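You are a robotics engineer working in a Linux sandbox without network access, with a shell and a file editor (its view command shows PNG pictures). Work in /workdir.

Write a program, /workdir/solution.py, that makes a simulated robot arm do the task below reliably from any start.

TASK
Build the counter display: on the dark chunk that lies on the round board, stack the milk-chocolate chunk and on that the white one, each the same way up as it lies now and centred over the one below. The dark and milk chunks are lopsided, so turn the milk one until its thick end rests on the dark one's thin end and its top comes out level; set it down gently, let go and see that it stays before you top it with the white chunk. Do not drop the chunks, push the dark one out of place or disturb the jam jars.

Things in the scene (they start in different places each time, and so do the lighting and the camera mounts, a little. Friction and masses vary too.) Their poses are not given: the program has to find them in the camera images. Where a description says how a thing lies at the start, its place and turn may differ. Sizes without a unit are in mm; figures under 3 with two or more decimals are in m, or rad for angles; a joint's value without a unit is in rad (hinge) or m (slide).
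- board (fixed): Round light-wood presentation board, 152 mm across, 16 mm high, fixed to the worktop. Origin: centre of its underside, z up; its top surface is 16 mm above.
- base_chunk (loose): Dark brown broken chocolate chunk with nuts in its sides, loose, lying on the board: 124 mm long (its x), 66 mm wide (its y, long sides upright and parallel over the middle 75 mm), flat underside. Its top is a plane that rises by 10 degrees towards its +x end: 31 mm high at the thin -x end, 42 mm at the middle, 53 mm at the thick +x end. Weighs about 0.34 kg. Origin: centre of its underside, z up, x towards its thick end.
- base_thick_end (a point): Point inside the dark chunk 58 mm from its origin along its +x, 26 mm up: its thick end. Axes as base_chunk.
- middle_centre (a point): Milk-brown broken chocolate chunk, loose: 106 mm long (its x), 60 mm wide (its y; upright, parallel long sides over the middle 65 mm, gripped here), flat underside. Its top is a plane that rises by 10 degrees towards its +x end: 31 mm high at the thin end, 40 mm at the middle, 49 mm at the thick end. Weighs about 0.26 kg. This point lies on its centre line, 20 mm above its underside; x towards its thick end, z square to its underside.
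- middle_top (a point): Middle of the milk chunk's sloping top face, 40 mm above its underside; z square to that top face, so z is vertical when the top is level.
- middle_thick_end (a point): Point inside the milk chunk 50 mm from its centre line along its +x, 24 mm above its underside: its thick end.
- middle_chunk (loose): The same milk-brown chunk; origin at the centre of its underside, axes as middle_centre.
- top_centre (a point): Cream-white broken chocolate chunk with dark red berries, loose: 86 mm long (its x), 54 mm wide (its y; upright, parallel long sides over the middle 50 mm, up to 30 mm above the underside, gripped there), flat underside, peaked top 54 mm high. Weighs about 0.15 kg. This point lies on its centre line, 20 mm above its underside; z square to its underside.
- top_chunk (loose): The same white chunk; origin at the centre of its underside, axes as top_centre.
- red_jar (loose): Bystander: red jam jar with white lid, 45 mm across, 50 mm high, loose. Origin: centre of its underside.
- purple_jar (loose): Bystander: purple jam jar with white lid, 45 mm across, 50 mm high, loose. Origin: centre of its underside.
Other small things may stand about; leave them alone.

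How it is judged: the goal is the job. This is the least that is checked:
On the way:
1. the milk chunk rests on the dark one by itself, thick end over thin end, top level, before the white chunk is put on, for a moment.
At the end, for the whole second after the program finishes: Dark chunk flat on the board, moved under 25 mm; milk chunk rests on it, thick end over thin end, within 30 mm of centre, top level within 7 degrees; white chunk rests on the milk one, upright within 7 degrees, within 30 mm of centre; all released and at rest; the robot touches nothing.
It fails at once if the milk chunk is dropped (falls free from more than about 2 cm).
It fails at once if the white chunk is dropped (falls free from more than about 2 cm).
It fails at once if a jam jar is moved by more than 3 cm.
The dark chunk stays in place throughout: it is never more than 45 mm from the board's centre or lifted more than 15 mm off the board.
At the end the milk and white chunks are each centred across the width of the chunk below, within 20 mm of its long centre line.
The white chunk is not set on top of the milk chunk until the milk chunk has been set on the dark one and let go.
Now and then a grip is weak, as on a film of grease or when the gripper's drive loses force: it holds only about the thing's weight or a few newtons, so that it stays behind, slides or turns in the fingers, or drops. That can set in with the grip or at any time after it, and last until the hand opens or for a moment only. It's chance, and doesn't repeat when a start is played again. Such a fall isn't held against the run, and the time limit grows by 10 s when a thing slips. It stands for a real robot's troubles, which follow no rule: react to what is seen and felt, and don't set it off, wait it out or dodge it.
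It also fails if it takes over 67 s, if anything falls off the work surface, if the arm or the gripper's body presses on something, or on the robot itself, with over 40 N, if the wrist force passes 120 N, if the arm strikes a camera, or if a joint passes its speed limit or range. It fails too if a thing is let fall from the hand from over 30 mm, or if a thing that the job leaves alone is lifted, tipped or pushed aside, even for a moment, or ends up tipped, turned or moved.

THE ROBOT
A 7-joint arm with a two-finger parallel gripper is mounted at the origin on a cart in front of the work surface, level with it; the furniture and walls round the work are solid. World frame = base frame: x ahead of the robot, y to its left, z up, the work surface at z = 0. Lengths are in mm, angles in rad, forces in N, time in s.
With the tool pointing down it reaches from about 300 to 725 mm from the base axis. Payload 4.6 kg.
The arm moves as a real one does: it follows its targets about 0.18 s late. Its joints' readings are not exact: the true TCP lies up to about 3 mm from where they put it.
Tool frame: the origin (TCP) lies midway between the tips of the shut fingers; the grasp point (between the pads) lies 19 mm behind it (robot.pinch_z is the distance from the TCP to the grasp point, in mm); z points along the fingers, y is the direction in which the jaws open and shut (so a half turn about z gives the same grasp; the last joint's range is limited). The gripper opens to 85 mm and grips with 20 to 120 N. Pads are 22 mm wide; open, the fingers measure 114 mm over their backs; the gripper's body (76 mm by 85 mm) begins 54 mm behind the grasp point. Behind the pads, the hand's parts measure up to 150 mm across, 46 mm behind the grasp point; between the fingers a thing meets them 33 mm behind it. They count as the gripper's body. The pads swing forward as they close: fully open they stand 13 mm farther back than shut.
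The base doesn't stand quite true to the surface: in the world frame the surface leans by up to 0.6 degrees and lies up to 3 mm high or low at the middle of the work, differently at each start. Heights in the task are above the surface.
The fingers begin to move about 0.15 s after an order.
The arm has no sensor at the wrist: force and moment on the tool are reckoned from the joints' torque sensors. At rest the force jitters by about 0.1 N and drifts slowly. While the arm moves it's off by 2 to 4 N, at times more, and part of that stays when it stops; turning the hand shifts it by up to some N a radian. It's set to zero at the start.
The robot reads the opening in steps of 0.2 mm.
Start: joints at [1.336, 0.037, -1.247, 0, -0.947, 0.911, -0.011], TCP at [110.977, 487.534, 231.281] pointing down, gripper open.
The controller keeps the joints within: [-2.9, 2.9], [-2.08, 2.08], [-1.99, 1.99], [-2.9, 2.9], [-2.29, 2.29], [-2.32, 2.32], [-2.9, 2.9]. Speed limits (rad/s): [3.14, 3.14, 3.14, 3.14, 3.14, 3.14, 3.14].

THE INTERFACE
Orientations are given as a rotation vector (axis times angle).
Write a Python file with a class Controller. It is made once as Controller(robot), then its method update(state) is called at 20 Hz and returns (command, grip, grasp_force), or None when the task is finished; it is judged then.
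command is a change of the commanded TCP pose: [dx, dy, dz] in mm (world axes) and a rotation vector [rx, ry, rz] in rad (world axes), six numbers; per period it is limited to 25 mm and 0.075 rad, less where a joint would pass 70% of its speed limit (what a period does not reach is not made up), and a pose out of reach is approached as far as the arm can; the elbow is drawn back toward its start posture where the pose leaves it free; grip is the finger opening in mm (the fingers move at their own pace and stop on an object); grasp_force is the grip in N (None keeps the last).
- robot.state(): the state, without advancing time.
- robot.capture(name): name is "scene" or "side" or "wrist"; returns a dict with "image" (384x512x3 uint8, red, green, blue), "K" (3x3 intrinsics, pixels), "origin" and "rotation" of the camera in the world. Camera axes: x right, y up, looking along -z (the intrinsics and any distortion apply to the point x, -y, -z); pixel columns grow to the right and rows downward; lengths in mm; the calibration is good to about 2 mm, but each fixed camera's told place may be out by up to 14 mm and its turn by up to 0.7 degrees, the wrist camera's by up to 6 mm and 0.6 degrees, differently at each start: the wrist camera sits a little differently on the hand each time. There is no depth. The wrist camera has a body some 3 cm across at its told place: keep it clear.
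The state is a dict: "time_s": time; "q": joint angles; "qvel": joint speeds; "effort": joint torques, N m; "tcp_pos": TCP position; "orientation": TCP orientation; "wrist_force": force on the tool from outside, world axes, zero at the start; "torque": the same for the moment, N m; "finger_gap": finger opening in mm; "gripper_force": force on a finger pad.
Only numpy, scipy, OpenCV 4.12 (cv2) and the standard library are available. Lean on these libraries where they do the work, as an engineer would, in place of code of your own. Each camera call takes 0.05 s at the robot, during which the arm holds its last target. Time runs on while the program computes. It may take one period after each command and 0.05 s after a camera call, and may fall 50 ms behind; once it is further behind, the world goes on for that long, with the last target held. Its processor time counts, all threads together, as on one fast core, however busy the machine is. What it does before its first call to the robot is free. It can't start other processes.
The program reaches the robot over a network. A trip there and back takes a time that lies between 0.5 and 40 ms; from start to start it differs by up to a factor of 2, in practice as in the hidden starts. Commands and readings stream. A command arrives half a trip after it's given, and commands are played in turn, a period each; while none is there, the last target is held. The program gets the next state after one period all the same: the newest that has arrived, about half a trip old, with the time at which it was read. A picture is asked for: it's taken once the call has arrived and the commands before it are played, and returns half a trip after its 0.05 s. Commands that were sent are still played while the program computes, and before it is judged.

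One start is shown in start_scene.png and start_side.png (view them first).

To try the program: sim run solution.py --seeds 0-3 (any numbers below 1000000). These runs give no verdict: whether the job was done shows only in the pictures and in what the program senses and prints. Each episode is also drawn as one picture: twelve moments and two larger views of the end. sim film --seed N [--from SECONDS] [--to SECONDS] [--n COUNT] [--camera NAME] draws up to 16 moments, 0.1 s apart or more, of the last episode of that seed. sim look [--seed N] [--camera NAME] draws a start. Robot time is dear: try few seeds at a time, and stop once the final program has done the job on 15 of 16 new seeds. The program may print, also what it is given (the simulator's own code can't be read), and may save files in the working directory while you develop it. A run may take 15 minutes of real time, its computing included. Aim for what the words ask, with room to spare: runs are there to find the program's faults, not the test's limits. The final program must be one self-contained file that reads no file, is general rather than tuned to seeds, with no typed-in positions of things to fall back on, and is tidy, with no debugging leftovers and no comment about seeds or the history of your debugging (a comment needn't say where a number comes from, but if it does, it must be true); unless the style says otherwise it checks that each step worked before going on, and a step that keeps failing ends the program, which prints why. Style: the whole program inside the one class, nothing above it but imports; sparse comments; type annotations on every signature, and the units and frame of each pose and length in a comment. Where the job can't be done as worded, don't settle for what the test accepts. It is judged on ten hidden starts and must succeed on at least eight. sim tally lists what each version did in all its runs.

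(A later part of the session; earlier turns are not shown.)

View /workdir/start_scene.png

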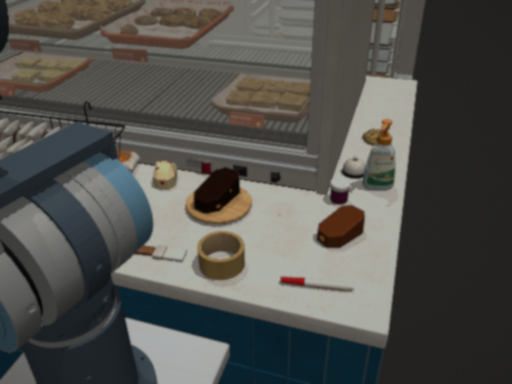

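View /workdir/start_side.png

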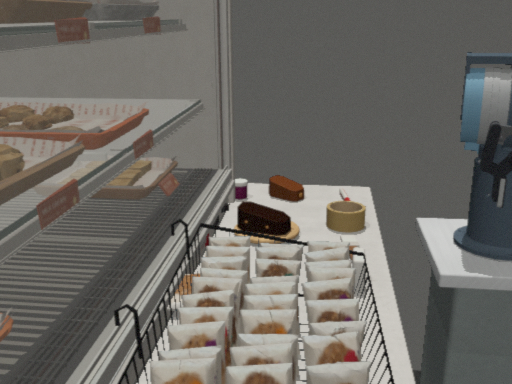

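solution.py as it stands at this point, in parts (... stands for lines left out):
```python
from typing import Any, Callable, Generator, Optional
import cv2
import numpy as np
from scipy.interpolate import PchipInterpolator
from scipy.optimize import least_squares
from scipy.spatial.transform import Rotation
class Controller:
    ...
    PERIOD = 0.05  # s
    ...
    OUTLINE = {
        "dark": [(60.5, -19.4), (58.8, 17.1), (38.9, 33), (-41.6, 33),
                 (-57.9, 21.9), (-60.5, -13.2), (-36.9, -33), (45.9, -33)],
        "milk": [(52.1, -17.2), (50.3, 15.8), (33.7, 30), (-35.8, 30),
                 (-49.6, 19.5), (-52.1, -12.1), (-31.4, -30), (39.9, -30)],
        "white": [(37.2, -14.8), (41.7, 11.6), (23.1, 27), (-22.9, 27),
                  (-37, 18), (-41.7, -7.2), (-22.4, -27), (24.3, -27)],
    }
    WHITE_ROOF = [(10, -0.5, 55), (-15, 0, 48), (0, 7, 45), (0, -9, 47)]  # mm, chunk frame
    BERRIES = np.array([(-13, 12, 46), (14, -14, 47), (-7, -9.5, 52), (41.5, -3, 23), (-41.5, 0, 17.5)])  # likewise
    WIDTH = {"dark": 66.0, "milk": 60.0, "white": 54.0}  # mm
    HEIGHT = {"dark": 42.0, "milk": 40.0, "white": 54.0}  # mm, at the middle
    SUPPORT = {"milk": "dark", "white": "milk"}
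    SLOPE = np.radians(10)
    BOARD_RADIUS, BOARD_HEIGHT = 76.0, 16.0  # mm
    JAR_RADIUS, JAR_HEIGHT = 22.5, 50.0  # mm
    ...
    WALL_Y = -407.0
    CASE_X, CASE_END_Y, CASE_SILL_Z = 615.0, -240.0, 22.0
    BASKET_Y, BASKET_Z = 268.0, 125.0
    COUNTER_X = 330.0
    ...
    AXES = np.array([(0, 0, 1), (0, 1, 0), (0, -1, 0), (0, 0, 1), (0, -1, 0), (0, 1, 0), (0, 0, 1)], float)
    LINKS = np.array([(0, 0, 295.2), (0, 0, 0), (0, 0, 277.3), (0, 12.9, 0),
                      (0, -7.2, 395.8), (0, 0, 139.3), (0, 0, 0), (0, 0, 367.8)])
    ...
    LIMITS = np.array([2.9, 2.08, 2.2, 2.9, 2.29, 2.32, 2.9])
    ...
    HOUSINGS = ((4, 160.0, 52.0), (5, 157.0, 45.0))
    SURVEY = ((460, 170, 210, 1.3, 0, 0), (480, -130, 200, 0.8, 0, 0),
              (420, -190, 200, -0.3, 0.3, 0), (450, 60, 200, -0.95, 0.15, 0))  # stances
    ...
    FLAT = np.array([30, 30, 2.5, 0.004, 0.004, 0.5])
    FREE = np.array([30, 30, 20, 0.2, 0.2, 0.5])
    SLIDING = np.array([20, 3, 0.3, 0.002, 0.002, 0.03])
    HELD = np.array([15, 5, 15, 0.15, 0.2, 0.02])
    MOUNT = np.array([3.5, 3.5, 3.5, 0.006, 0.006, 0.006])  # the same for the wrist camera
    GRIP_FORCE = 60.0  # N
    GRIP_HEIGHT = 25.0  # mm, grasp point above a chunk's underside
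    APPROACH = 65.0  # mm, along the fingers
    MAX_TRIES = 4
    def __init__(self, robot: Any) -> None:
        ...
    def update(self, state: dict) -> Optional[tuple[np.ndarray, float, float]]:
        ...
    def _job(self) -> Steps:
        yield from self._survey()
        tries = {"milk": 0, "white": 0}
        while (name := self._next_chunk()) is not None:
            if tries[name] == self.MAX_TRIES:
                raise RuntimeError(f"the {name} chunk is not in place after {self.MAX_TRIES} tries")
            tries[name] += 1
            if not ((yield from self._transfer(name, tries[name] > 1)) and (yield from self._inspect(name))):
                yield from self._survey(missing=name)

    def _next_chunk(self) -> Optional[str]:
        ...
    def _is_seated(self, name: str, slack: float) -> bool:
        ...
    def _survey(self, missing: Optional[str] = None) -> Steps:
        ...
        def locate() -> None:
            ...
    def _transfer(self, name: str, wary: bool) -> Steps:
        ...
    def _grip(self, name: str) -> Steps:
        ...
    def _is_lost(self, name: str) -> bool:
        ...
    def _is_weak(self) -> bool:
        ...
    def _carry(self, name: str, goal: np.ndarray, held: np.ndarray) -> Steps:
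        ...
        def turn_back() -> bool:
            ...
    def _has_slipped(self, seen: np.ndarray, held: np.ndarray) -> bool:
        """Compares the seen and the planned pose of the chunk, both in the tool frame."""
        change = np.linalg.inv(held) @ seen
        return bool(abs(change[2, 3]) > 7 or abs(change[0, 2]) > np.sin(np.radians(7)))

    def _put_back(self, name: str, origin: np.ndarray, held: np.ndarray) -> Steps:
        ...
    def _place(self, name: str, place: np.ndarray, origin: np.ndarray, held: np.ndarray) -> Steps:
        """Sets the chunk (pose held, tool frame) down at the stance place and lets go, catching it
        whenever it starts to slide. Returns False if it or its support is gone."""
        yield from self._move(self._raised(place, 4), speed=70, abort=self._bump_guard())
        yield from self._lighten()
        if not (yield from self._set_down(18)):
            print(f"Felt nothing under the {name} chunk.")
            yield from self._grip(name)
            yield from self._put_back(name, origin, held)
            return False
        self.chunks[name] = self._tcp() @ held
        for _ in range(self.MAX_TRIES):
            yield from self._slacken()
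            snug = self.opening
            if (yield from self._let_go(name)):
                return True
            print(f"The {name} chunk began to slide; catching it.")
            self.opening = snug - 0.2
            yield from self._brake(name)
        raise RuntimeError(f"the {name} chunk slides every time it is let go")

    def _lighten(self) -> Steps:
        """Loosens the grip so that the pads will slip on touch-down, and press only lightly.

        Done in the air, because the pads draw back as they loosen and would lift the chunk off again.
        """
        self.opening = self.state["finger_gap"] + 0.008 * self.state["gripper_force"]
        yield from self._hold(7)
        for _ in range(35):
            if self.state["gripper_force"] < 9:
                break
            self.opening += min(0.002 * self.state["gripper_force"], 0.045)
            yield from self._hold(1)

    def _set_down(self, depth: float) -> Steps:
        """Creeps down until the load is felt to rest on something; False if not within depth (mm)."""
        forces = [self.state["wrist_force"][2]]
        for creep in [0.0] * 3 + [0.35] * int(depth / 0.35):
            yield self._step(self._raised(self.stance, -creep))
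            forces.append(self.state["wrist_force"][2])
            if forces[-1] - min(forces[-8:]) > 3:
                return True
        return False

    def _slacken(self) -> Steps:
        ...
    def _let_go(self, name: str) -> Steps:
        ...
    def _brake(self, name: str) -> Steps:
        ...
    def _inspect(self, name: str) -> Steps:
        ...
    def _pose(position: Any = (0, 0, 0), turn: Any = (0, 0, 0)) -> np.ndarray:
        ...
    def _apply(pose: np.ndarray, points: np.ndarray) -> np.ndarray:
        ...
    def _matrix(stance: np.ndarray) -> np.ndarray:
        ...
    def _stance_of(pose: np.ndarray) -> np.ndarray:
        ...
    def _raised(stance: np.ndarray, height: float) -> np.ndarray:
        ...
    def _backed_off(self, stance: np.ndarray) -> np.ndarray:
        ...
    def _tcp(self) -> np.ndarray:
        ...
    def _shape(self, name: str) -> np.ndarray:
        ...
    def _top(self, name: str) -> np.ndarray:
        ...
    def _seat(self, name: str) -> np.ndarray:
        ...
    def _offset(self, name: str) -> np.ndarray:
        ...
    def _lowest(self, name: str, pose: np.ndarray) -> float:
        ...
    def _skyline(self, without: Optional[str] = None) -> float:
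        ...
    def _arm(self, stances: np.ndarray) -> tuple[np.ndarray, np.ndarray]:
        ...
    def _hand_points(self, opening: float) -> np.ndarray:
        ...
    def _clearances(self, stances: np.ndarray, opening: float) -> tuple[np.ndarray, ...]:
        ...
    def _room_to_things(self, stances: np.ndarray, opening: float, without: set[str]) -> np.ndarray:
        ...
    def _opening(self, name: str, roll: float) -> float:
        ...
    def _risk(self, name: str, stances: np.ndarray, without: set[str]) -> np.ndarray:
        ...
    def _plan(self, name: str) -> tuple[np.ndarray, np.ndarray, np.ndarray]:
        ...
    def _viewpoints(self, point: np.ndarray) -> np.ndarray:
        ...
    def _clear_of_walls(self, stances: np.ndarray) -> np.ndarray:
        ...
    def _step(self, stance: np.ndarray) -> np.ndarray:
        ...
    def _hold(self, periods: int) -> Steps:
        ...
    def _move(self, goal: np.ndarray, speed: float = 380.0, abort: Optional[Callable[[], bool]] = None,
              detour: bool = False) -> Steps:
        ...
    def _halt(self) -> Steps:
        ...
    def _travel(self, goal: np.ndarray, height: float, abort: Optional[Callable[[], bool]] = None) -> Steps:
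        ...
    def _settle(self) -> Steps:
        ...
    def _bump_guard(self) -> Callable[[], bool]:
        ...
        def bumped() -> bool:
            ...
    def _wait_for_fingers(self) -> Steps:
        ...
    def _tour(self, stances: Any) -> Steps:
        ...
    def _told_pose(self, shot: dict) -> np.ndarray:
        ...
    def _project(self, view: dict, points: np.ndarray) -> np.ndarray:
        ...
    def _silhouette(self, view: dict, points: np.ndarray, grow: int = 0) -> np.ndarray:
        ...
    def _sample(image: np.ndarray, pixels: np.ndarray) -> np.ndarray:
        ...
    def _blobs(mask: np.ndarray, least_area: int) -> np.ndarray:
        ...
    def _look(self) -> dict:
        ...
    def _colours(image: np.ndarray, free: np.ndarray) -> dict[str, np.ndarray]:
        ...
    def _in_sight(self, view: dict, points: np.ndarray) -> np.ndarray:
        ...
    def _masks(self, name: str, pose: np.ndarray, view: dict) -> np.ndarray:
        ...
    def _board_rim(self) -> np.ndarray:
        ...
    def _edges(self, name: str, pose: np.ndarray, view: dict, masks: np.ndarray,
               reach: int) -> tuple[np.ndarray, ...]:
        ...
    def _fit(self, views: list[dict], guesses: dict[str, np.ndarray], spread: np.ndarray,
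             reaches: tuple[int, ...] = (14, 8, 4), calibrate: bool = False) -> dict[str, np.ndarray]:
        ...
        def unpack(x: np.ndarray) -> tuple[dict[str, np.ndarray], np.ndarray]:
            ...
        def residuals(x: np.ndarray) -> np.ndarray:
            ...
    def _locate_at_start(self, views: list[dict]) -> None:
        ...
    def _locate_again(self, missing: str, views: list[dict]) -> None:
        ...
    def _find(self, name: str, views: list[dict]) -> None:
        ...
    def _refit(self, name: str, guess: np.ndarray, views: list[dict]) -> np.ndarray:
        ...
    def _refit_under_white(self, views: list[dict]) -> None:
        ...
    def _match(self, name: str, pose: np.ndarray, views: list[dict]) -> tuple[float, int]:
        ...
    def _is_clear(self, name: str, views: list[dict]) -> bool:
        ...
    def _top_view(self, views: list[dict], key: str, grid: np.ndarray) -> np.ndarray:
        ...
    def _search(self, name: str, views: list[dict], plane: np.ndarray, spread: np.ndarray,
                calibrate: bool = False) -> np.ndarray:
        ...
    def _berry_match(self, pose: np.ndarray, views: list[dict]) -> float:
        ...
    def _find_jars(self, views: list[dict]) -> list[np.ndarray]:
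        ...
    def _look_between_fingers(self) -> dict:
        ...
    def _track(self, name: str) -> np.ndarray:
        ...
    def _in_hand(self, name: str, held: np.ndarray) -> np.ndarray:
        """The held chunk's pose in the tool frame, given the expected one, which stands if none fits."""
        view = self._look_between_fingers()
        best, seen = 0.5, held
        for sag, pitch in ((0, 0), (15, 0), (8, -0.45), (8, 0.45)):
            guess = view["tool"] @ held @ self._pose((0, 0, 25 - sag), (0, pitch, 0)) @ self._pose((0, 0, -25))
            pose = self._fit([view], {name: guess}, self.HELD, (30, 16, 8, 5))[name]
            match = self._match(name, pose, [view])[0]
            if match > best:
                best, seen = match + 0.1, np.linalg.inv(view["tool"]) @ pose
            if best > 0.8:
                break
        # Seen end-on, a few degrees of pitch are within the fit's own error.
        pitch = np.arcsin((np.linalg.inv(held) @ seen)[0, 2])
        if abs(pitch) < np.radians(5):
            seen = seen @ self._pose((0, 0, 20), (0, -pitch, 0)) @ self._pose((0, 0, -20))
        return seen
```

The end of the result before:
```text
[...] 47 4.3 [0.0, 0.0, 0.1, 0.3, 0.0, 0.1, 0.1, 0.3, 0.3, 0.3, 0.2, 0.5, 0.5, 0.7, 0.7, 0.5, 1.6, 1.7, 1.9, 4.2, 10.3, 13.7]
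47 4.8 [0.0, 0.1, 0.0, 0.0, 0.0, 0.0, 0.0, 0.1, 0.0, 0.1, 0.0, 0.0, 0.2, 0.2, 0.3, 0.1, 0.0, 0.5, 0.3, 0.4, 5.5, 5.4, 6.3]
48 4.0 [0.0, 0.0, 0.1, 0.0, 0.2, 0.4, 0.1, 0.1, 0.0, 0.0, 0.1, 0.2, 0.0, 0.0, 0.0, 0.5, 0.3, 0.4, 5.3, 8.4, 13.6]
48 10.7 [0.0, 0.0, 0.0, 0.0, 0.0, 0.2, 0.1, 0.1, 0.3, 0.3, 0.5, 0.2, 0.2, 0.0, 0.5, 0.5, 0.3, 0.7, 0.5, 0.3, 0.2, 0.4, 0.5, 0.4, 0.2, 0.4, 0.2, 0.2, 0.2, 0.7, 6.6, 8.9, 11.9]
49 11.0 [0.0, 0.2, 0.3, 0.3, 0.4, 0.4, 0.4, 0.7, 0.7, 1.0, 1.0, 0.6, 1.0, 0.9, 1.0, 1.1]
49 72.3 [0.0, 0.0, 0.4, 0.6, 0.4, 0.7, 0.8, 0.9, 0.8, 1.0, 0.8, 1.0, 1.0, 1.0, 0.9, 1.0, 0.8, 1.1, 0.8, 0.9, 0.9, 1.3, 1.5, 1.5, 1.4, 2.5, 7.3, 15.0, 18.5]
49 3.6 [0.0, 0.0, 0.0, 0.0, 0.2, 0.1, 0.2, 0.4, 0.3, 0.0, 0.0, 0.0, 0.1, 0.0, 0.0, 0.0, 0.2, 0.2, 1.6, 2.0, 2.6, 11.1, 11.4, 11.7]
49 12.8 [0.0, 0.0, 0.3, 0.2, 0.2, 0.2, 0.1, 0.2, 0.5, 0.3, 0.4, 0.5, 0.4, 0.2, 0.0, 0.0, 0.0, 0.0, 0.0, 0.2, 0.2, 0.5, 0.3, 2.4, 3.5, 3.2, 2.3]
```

```bash
cd /workdir && python3 - <<'E'
s=open('solution.py').read()
def rep(a,b):
    global s
    assert s.count(a)==1,a
    s=s.replace(a,b)
rep('''        if not (yield from self._set_down(18)):
            print(f"Felt nothing under the {name} chunk.")
            yield from self._grip(name)
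            yield from self._put_back(name, origin, held)
            return False
        self.chunks[name] = self._tcp() @ held
''','''        resting = self._matrix(place) @ held
        if not (yield from self._set_down(15)):
            held = self._in_hand(name, np.linalg.inv(self._tcp()) @ resting)
            if self._is_lost(name) or (self._tcp() @ held)[2, 3] < resting[2, 3] - 8:
                print(f"The {name} chunk is neither felt nor seen to rest on its support.")
                yield from self._grip(name)
                yield from self._put_back(name, origin, held)
                return False
        self.chunks[name] = resting
''')
rep('["gripper_force"] < 9:','["gripper_force"] < 11:')
rep("min(forces[-8:]) > 3:","min(forces[-8:]) > 2.5:")
rep("abs(pitch) < np.radians(5)","abs(pitch) < np.radians(9)")
rep("np.sin(np.radians(7))","np.sin(np.radians(9))")
rep('''        tries = {"milk": 0, "white": 0}
''','''        tries, strayed = {"milk": 0, "white": 0}, False
''')
rep("self._transfer(name, tries[name] > 1)","self._transfer(name, wary=strayed)")
rep('''                yield from self._survey(missing=name)
''','''                strayed = True
                yield from self._survey(missing=name)
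''')
open('solution.py','w').write(s)
E
python3 mk.py; sed -n 95,112p solution.py; sed -n 143,160p solution.py; sed -n 200,330p solution.py
```

```text
    # ---------------------------------------------------------------- the job

    def _job(self) -> Steps:
        yield from self._survey()
        tries, strayed = {"milk": 0, "white": 0}, False
        while (name := self._next_chunk()) is not None:
            if tries[name] == self.MAX_TRIES:
                raise RuntimeError(f"the {name} chunk is not in place after {self.MAX_TRIES} tries")
            tries[name] += 1
            if not ((yield from self._transfer(name, wary=strayed)) and (yield from self._inspect(name))):
                strayed = True
                yield from self._survey(missing=name)

    def _next_chunk(self) -> Optional[str]:
        """The chunk to move next, or None when the stack is complete."""
        white = (np.linalg.inv(self.chunks["milk"]) @ self.chunks["white"])[:3, 3]
        topped = np.hypot(white[0], white[1]) < 50 and white[2] > 25
        if self._is_seated("milk", 22 if topped else 13):

    def _transfer(self, name: str, wary: bool) -> Steps:
        """One try at putting a chunk on its support. Ends with the hand clear; False if the chunk fell."""
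        pick, goal, held = self._plan(name)
        self.opening = opening = self._opening(name, pick[5])
        yield from self._travel(self._backed_off(pick), self._skyline() + 20)
        yield from self._settle()
        known = True
        if (yield from self._move(pick, speed=35 if wary else 130, abort=self._bump_guard())):
            yield from self._settle()
            if (yield from self._grip(name)):
                known = yield from self._carry(name, goal, held)
        self.opening = opening
        yield from self._wait_for_fingers()
        yield from self._move(self._backed_off(self.stance), speed=160)
        self.opening = 85.0
        return known

        change = np.linalg.inv(held) @ seen
        return bool(abs(change[2, 3]) > 7 or abs(change[0, 2]) > np.sin(np.radians(9)))

    def _put_back(self, name: str, origin: np.ndarray, held: np.ndarray) -> Steps:
        """Sets the chunk (pose held, tool frame) down where the stance origin picked it; False if it fell."""
        if not self._is_lost(name) and np.linalg.norm(self.stance[:2] - origin[:2]) > 4:
            yield from self._travel(self._raised(origin, 45), self.stance[2] + 10, lambda: self._is_lost(name))
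        yield from self._settle()
        if self._is_lost(name):
            return self.stance[2] - origin[2] < 20
        pose = self._tcp() @ self._in_hand(name, held)
        height = self._lowest(name, pose) - self._lowest(name, self.chunks[name])
        if height > 8:
            yield from self._move(self._raised(self.stance, 6 - height), speed=120, abort=self._bump_guard())
        yield from self._set_down(np.clip(height, 0, 6) + 3)
        yield self._step(self._raised(self.stance, self.state["tcp_pos"][2] - self.stance[2]))
        return not self._is_lost(name)

    def _place(self, name: str, place: np.ndarray, origin: np.ndarray, held: np.ndarray) -> Steps:
        """Sets the chunk (pose held, tool frame) down at the stance place and lets go, catching it
        whenever it starts to slide. Returns False if it or its support is gone."""
        yield from self._move(self._raised(place, 4), speed=70, abort=self._bump_guard())
        yield from self._lighten()
        resting = self._matrix(place) @ held
        if not (yield from self._set_down(15)):
            held = self._in_hand(name, np.linalg.inv(self._tcp()) @ resting)
            if self._is_lost(name) or (self._tcp() @ held)[2, 3] < resting[2, 3] - 8:
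                print(f"The {name} chunk is neither felt nor seen to rest on its support.")
                yield from self._grip(name)
                yield from self._put_back(name, origin, held)
                return False
        self.chunks[name] = resting
        for _ in range(self.MAX_TRIES):
            yield from self._slacken()
            snug = self.opening
            if (yield from self._let_go(name)):
                return True
            print(f"The {name} chunk began to slide; catching it.")
            self.opening = snug - 0.2
            yield from self._brake(name)
        raise RuntimeError(f"the {name} chunk slides every time it is let go")

    def _lighten(self) -> Steps:
        """Loosens the grip so that the pads will slip on touch-down, and press only lightly.

        Done in the air, because the pads draw back as they loosen and would lift the chunk off again.
        """
        self.opening = self.state["finger_gap"] + 0.008 * self.state["gripper_force"]
        yield from self._hold(7)
        for _ in range(35):
            if self.state["gripper_force"] < 11:
                break
            self.opening += min(0.002 * self.state["gripper_force"], 0.045)
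            yield from self._hold(1)

    def _set_down(self, depth: float) -> Steps:
        """Creeps down until the load is felt to rest on something; False if not within depth (mm)."""
        forces = [self.state["wrist_force"][2]]
        for creep in [0.0] * 3 + [0.35] * int(depth / 0.35):
            yield self._step(self._raised(self.stance, -creep))
            forces.append(self.state["wrist_force"][2])
            if forces[-1] - min(forces[-8:]) > 2.5:
                return True
        return False

    def _slacken(self) -> Steps:
        """Eases the grip until the chunk lies flat by its own weight, then steadies it with a light touch.

        Friction holds the milk chunk on the slope only from rest: once moving, however slowly,
        it may slide on. So nothing must be moving when the pads come off.
        """
        openings = [self.opening] * 6
        for step in range(120):
            if self.state["gripper_force"] < 0.25:
                break
            self.opening += max(0.004 * self.state["gripper_force"], np.clip(0.0007 * (step - 16), 0.005, 0.03))
            openings.append(self.opening)
            yield from self._hold(1)
        self.opening = openings[-6]  # the fingers lag by about five periods
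        path = []
        while len(path) < 12 or (np.ptp(path[-6:], axis=0).max() > 0.025 and len(path) < 45):
            if len(path) > 4 and self.state["gripper_force"] < 0.15:
                self.opening -= 0.012
            yield from self._hold(1)
            path.append(self.state["tcp_pos"])

    def _let_go(self, name: str) -> Steps:
        """Draws the pads off very slowly while watching the chunk; False as soon as it slides."""
        start, slides, untouched = self._track(name), [0.0], 0
        for step in range(30):
            self.opening += 0.015 + 0.001 * step + 0.02 * untouched
            yield from self._hold(1)
            slides.append((start - self._track(name)) @ self.chunks["dark"][:3, 0])
            untouched = untouched + 1 if self.state["gripper_force"] < 0.05 else 0
            if slides[-1] > 1.0 and slides[-1] - slides[-2] > 0.5:
                return False
            if untouched >= 5:
                break
        return True

    def _brake(self, name: str) -> Steps:
        """Stops the milk chunk with the pads and draws it back up, or presses the white one on it."""
        if name == "white":
            yield self._step(self._raised(self.stance, -3))
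        yield from self._hold(8)
        self._track(name)
        if name == "milk":
            uphill = self._top("dark")[:3, 0] * self._offset(name)[0]
            yield from self._move(self.stance + np.r_[uphill, 0, 0, 0], speed=30)
            yield from self._hold(4)
            self.chunks[name][:3, 3] += uphill

    def _inspect(self, name: str) -> Steps:
        """Measures the chunk just let go, once it is at rest; False if it is not where expected."""
        hand = self._matrix(self.stance)
        stances = self._clear_of_walls(np.array([self.stance + np.r_[hand[:3, :3] @ (-20, side, -45), 0, 0, 0]
                                                 for side in (-45, 45)]))
        for _ in range(self.MAX_TRIES):
            views = yield from self._tour(stances)
            yield from self._hold(5)
            before, after = (self._fit([view], {name: self.chunks[name]}, self.FLAT)[name]
                             for view in (views[-1], self._look()))
            self.chunks[name] = self._refit(name, after, views)
            if self._match(name, self.chunks[name], views)[0] < 0.5:
                return False
            if np.linalg.norm((after - before)[:2, 3]) < 1.5:
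                break
        else:
            raise RuntimeError(f"the {name} chunk does not come to rest")
        if name == "white" and self._is_seated("white", 45):
            self._refit_under_white(views)
```

```bash
cd /workdir && python3 - <<'E'
s=open('solution.py').read()
a=s.index('        resting = self._matrix(place) @ held'); b=s.index('        for _ in range(self.MAX_TRIES):\n            yield from self._slacken')
s=s[:a]+'''        rests = yield from self._set_down(15)
        if not rests:
            expected = self._matrix(place) @ held
            held = self._in_hand(name, np.linalg.inv(self._tcp()) @ expected)
            rests = (self._tcp() @ held)[2, 3] > expected[2, 3] - 8
        if self._is_lost(name) or not rests:
            print(f"The {name} chunk is neither felt nor seen to rest on its support.")
            yield from self._grip(name)
            yield from self._put_back(name, origin, held)
            return False
        self.chunks[name] = self._tcp() @ held
'''+s[b:]
s=s.replace('''"""One try at putting a chunk on its support. Ends with the hand clear; False if the chunk fell."""''','''"""One try at putting a chunk on its support. Ends with the hand clear; False if the chunk fell.

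        A fallen chunk may lie beside things unknown to the planner, so wary slows the approach.
        """''')
open('solution.py','w').write(s)
E
python3 mk.py; md5sum solution.py; sim run solution.py --seeds 206,208,209,210 | cut -c1-220
```

```text
cac88bd349e00e79a87dfc34dc256761  solution.py
seed 206: ran (45.63 s, 1.66 s of it while the program computed)
  peaks (forces smoothed over 0.04 s; joint_speed as a share of its limit): {'wrist_N': 19.55, 'joint_speed': 0.64}
  printed:
    Done after 44.1 s. Offsets from the seats, mm: {'milk': [0.8, 0.3, 0.0], 'white': [1.5, -1.5, 0.1]}
seed 208: ran (47.36 s, 1.45 s of it while the program computed)
  peaks (forces smoothed over 0.04 s; joint_speed as a share of its limit): {'wrist_N': 18.94, 'joint_speed': 0.67}
  printed:
    Done after 45.9 s. Offsets from the seats, mm: {'milk': [2.0, 0.4, -0.6], 'white': [-0.1, 1.7, -0.5]}
seed 209: ran (55.7 s, 1.38 s of it while the program computed)
  peaks (forces smoothed over 0.04 s; joint_speed as a share of its limit): {'wrist_N': 22.49, 'joint_speed': 0.64}
  printed:
    The grip on the white chunk is not sound.
    Done after 54.2 s. Offsets from the seats, mm: {'milk': [-4.1, 1.4, 0.7], 'white': [-2.3, -0.1, -1.3]}
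seed 210: ran (43.99 s, 1.71 s of it while the program computed)
  peaks (forces smoothed over 0.04 s; joint_speed as a share of its limit): {'wrist_N': 20.63, 'joint_speed': 0.64}
  printed:
    Done after 42.5 s. Offsets from the seats, mm: {'milk': [-4.4, 0.7, 0.5], 'white': [-1.4, -0.2, -1.4]}
seed 206 drawn, picture: /workdir/pics/film_68_206.png
seed 208 drawn, picture: /workdir/pics/film_68_208.png
seed 209 drawn, picture: /workdir/pics/film_68_209.png
seed 210 drawn, picture: /workdir/pics/film_68_210.png
4 run
```

```bash
cd /workdir && sim run solution.py --seeds 211-215 | cut -c1-220
```

```text
seed 211: ran (42.01 s, 1.25 s of it while the program computed)
  peaks (forces smoothed over 0.04 s; joint_speed as a share of its limit): {'wrist_N': 17.71, 'joint_speed': 0.64}
  printed:
    Done after 40.6 s. Offsets from the seats, mm: {'milk': [0.2, -0.1, 0.4], 'white': [0.4, -1.8, -1.3]}
seed 212: ran (48.14 s, 1.35 s of it while the program computed)
  peaks (forces smoothed over 0.04 s; joint_speed as a share of its limit): {'wrist_N': 17.43, 'joint_speed': 0.65}
  printed:
    Done after 46.7 s. Offsets from the seats, mm: {'milk': [0.9, -1.5, 0.3], 'white': [0.0, 0.0, -0.2]}
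seed 213: ran (43.96 s, 1.62 s of it while the program computed)
  peaks (forces smoothed over 0.04 s; joint_speed as a share of its limit): {'wrist_N': 20.2, 'joint_speed': 0.64}
  printed:
    Done after 42.5 s. Offsets from the seats, mm: {'milk': [-0.4, -1.0, 0.9], 'white': [-0.2, 1.1, -0.7]}
seed 214: ran (44.63 s, 1.68 s of it while the program computed)
  peaks (forces smoothed over 0.04 s; joint_speed as a share of its limit): {'wrist_N': 20.09, 'joint_speed': 0.64}
  printed:
    Done after 43.2 s. Offsets from the seats, mm: {'milk': [0.4, 0.7, 0.5], 'white': [1.0, -0.3, -2.3]}
seed 215: ran (40.78 s, 1.35 s of it while the program computed)
  peaks (forces smoothed over 0.04 s; joint_speed as a share of its limit): {'wrist_N': 16.89, 'joint_speed': 0.64}
  printed:
    Done after 39.4 s. Offsets from the seats, mm: {'milk': [-1.5, 1.3, 0.6], 'white': [-0.1, 0.3, -0.2]}
seed 211 drawn, picture: /workdir/pics/film_73_211.png
seed 212 drawn, picture: /workdir/pics/film_73_212.png
seed 213 drawn, picture: /workdir/pics/film_73_213.png
seed 214 drawn, picture: /workdir/pics/film_73_214.png
seed 215 drawn, picture: /workdir/pics/film_73_215.png
5 run
```

```bash
cd /workdir && sim run solution.py --seeds 216-219 | cut -c1-220
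```

```text
seed 216: ran (50.63 s, 2.58 s of it while the program computed)
  peaks (forces smoothed over 0.04 s; joint_speed as a share of its limit): {'wrist_N': 15.88, 'joint_speed': 0.64}
  printed:
    Done after 49.2 s. Offsets from the seats, mm: {'milk': [2.1, 2.3, -0.4], 'white': [1.6, -1.4, -1.1]}
seed 217: ran (40.88 s, 1.05 s of it while the program computed)
  peaks (forces smoothed over 0.04 s; joint_speed as a share of its limit): {'wrist_N': 17.03, 'joint_speed': 0.64}
  printed:
    Done after 39.4 s. Offsets from the seats, mm: {'milk': [-0.7, 0.7, -0.5], 'white': [0.1, 0.2, -0.8]}
seed 218: ran (56.3 s, 1.57 s of it while the program computed)
  peaks (forces smoothed over 0.04 s; joint_speed as a share of its limit): {'wrist_N': 16.82, 'joint_speed': 0.64}
  printed:
    The grip on the white chunk is not sound.
    Done after 54.9 s. Offsets from the seats, mm: {'milk': [4.0, -1.6, 0.9], 'white': [4.1, -2.7, -1.0]}
seed 219: ran (46.1 s, 1.45 s of it while the program computed)
  peaks (forces smoothed over 0.04 s; joint_speed as a share of its limit): {'wrist_N': 15.62, 'joint_speed': 0.64}
  printed:
    Done after 44.6 s. Offsets from the seats, mm: {'milk': [0.2, -3.2, 0.2], 'white': [0.4, -3.2, 1.1]}
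seed 216 drawn, picture: /workdir/pics/film_77_216.png
seed 217 drawn, picture: /workdir/pics/film_77_217.png
seed 218 drawn, picture: /workdir/pics/film_77_218.png
seed 219 drawn, picture: /workdir/pics/film_77_219.png
4 run
```

```bash
cd /workdir && sim run solution.py --seeds 220-223 | cut -c1-220; sim tally | tail -9
```

```text
seed 220: ran (41.5 s, 1.48 s of it while the program computed)
  peaks (forces smoothed over 0.04 s; joint_speed as a share of its limit): {'wrist_N': 17.97, 'joint_speed': 0.64}
  printed:
    Done after 40.1 s. Offsets from the seats, mm: {'milk': [0.3, -0.1, 1.3], 'white': [-0.4, 0.9, -0.3]}
seed 221: stopped at 67.00 s: out of time (67.0 s, 2.67 s of it while the program computed)
  peaks (forces smoothed over 0.04 s; joint_speed as a share of its limit): {'wrist_N': 17.61, 'joint_speed': 0.66}
  printed:
    The grip on the milk chunk is not sound.
    The grip on the white chunk is not sound.
seed 222: ran (43.14 s, 1.39 s of it while the program computed)
  peaks (forces smoothed over 0.04 s; joint_speed as a share of its limit): {'wrist_N': 19.88, 'joint_speed': 0.64}
  printed:
    Done after 41.7 s. Offsets from the seats, mm: {'milk': [-1.3, -1.4, 1.0], 'white': [-0.9, -0.2, -0.6]}
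seed 223: ran (44.32 s, 1.08 s of it while the program computed)
  peaks (forces smoothed over 0.04 s; joint_speed as a share of its limit): {'wrist_N': 16.94, 'joint_speed': 0.64}
  printed:
    Done after 42.9 s. Offsets from the seats, mm: {'milk': [0.6, 0.5, 0.6], 'white': [2.3, 1.9, -0.6]}
seed 220 drawn, picture: /workdir/pics/film_81_220.png
seed 221 drawn, picture: /workdir/pics/film_81_221.png
seed 222 drawn, picture: /workdir/pics/film_81_222.png
seed 223 drawn, picture: /workdir/pics/film_81_223.png
4 run
version 21, ex8.py: 1 runs, on seeds 203; peak wrist force 15 N, highest fall 0 mm, largest shift of a thing to be left alone 7 mm
version 22, ex9.py: 1 runs, on seeds 203; peak wrist force 16 N, highest fall 603 mm, largest shift of a thing to be left alone 3 mm
version 23, dbg.py: 1 runs, on seeds 203; peak wrist force 16 N, highest fall 626 mm, largest shift of a thing to be left alone 1 mm
version 24, ex8.py: 1 runs, on seeds 203; peak wrist force 16 N, highest fall 16 mm, largest shift of a thing to be left alone 4 mm
version 25, dbg.py: 3 runs, on seeds 1,3,203; peak wrist force 21 N, highest fall 0 mm, largest shift of a thing to be left alone 1 mm
version 26, ex9.py: 1 runs, on seeds 203; peak wrist force 24 N, highest fall 22 mm, largest shift of a thing to be left alone 2 mm
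version 27, solution.py: 4 runs, on seeds 204-207; peak wrist force 28 N, highest fall 2 mm, largest shift of a thing to be left alone 1 mm
version 28, ex10.py: 1 runs, on seeds 206; peak wrist force 20 N, highest fall 0 mm, largest shift of a thing to be left alone 0 mm
version 29, solution.py as it stands: 17 runs, on seeds 206,208-223; peak wrist force 22 N, highest fall 3 mm, largest shift of a thing to be left alone 1 mm
```

```bash
cd /workdir && python3 - <<'E'
import cv2,glob,numpy as np
for k,seeds in enumerate((range(208,216),range(216,224))):
    T=[]
    for s in seeds:
        im=cv2.imread(sorted(glob.glob(f'pics/film_*_{s}.png'))[-1])
        t=np.hstack([cv2.resize(im[675:,:600],(440,330)),cv2.resize(im[770:1040,790:1090],(366,330))])
        cv2.putText(t,str(s),(5,50),0,1,(0,255,0),2);T.append(t)
    cv2.imwrite(f'end{k}.png',np.vstack([np.hstack(T[i:i+2]) for i in range(0,8,2)]))
E
md5sum solution.py; awk 'length>120{print FNR}' solution.py; grep -n -i "seed\|debug\|pickle\|open(" solution.py; python3 - <<'E'
import ast,re
src=open('/workdir/solution.py').read();t=ast.parse(src)
print([type(n).__name__ for n in t.body])
for f in ast.walk(t):
    if isinstance(f,ast.FunctionDef):
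        if f.returns is None or any(a.annotation is None and a.arg!='self' for a in f.args.args): print('unannotated',f.name)
        if len(re.findall(r'\b'+f.name+r'\b',src))<2: print('unused',f.name)
E
```

View /workdir/end0.png

View /workdir/end1.png

View /workdir/pics/film_81_221.png

```text
cac88bd349e00e79a87dfc34dc256761  solution.py
['ImportFrom', 'Import', 'Import', 'ImportFrom', 'ImportFrom', 'ImportFrom', 'ClassDef']
unused __init__
```

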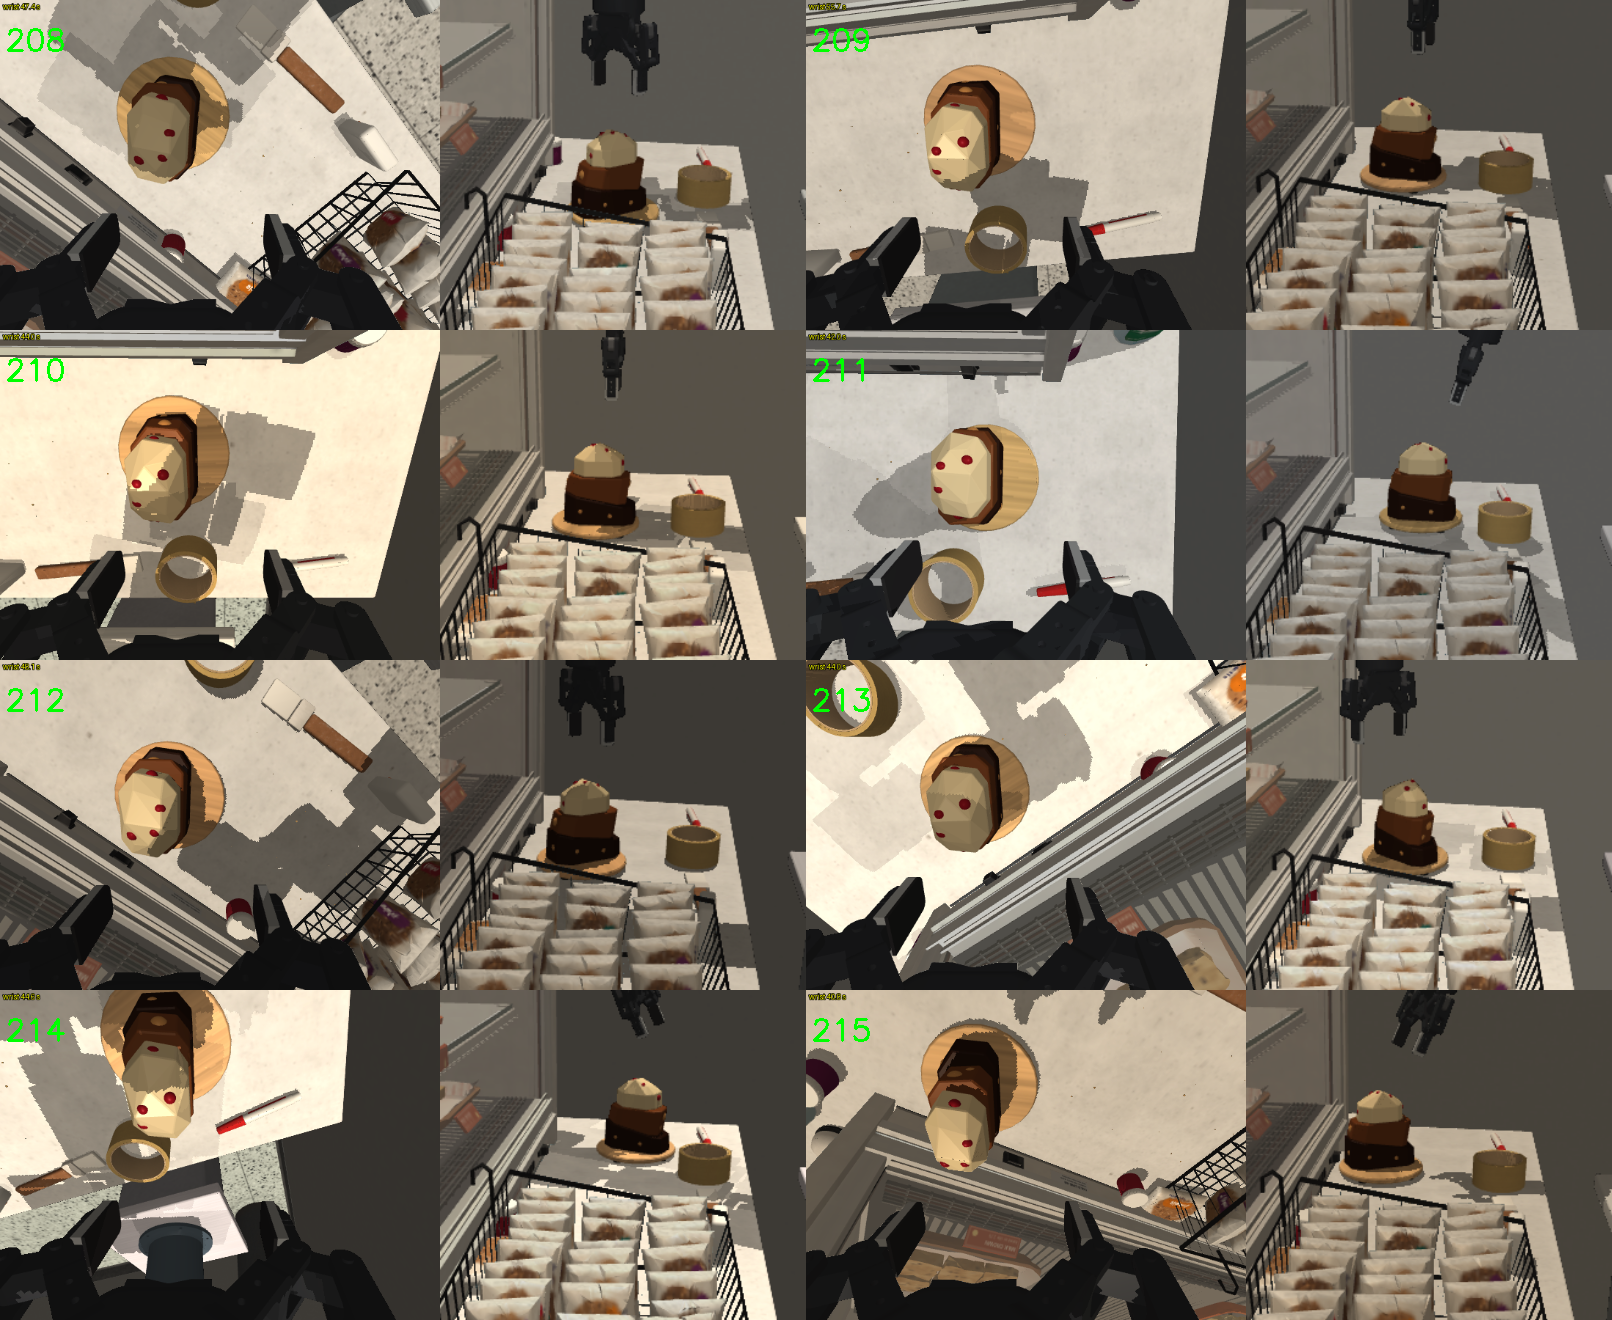

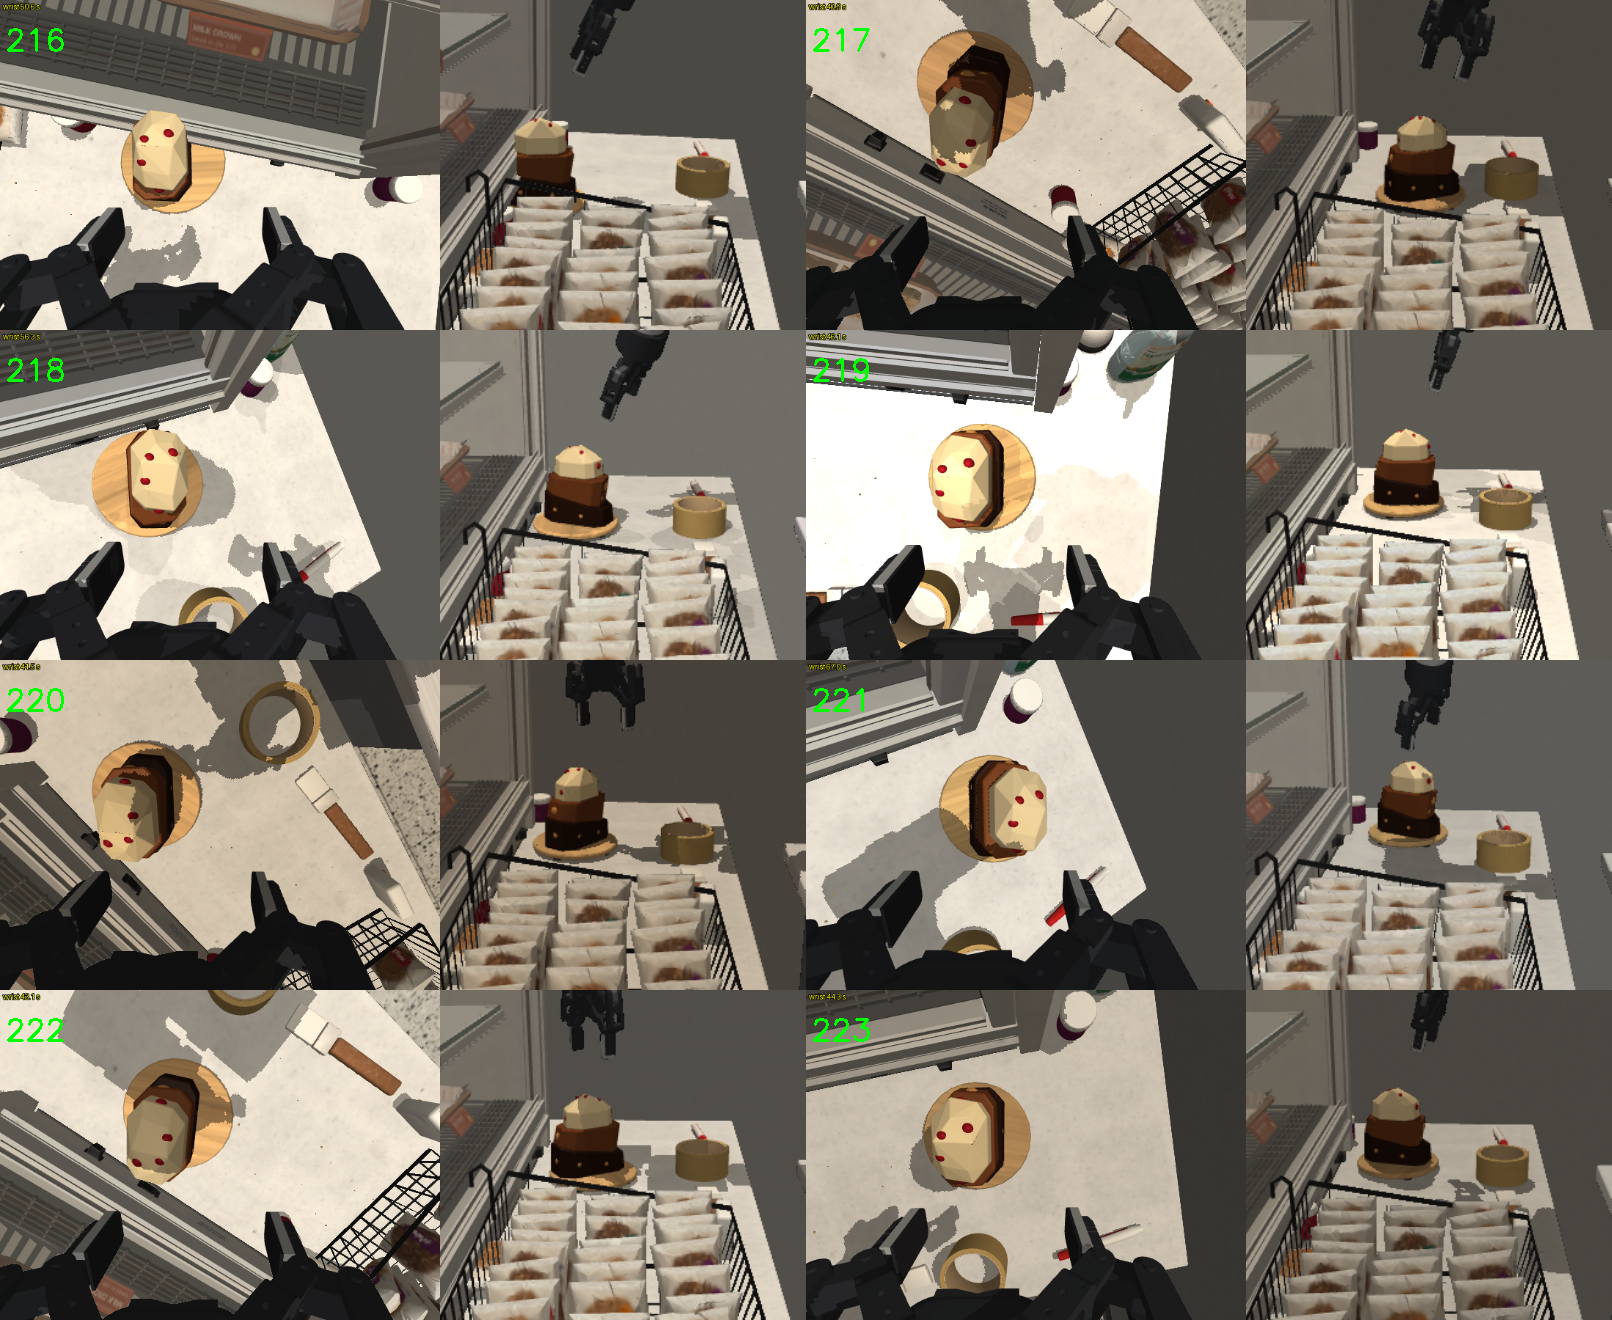

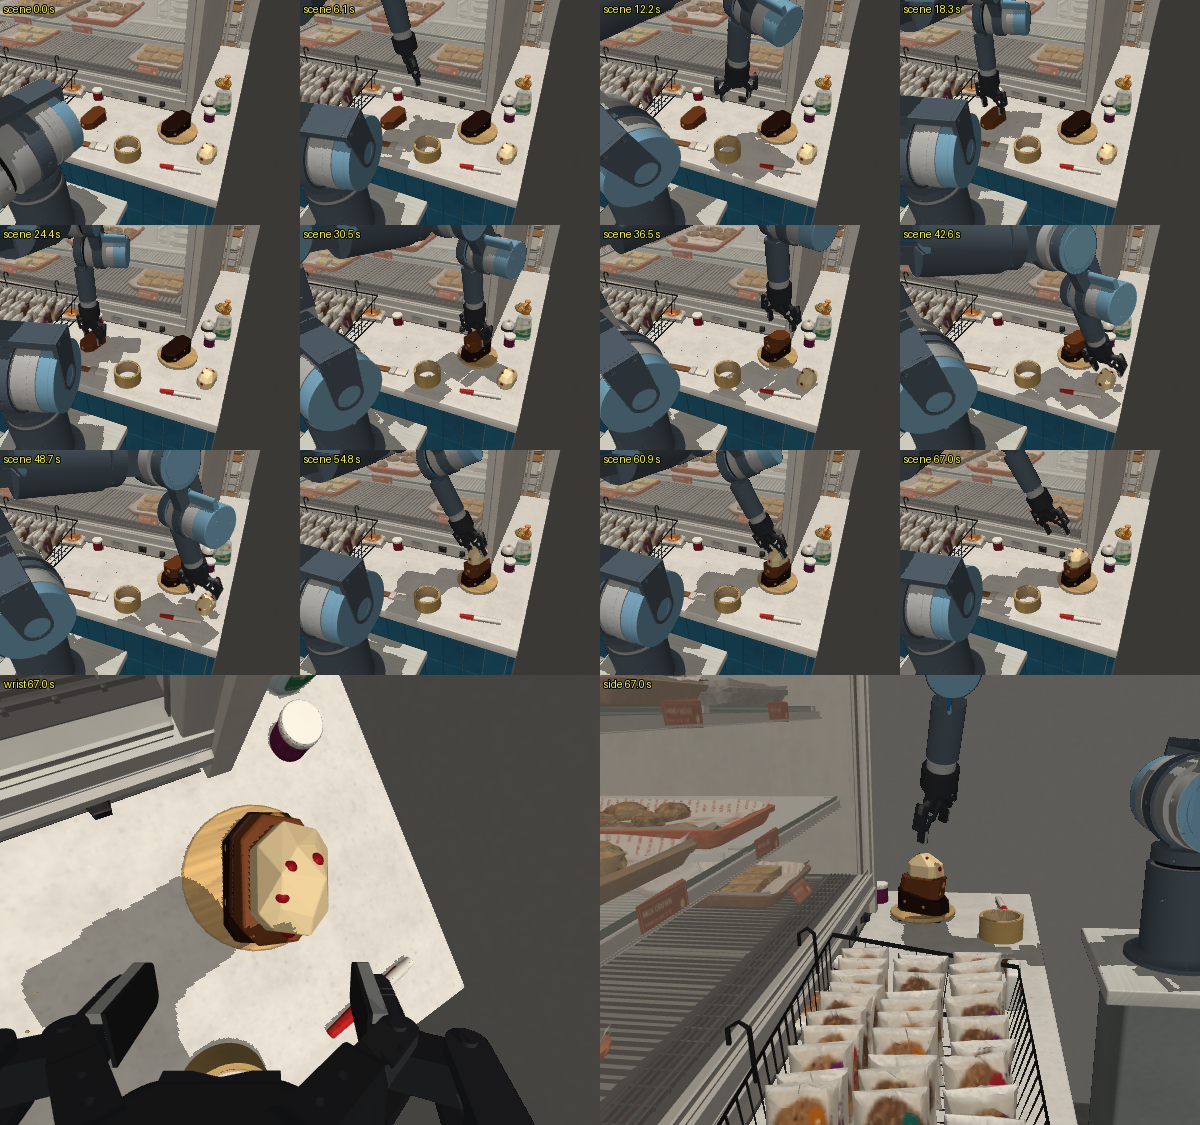

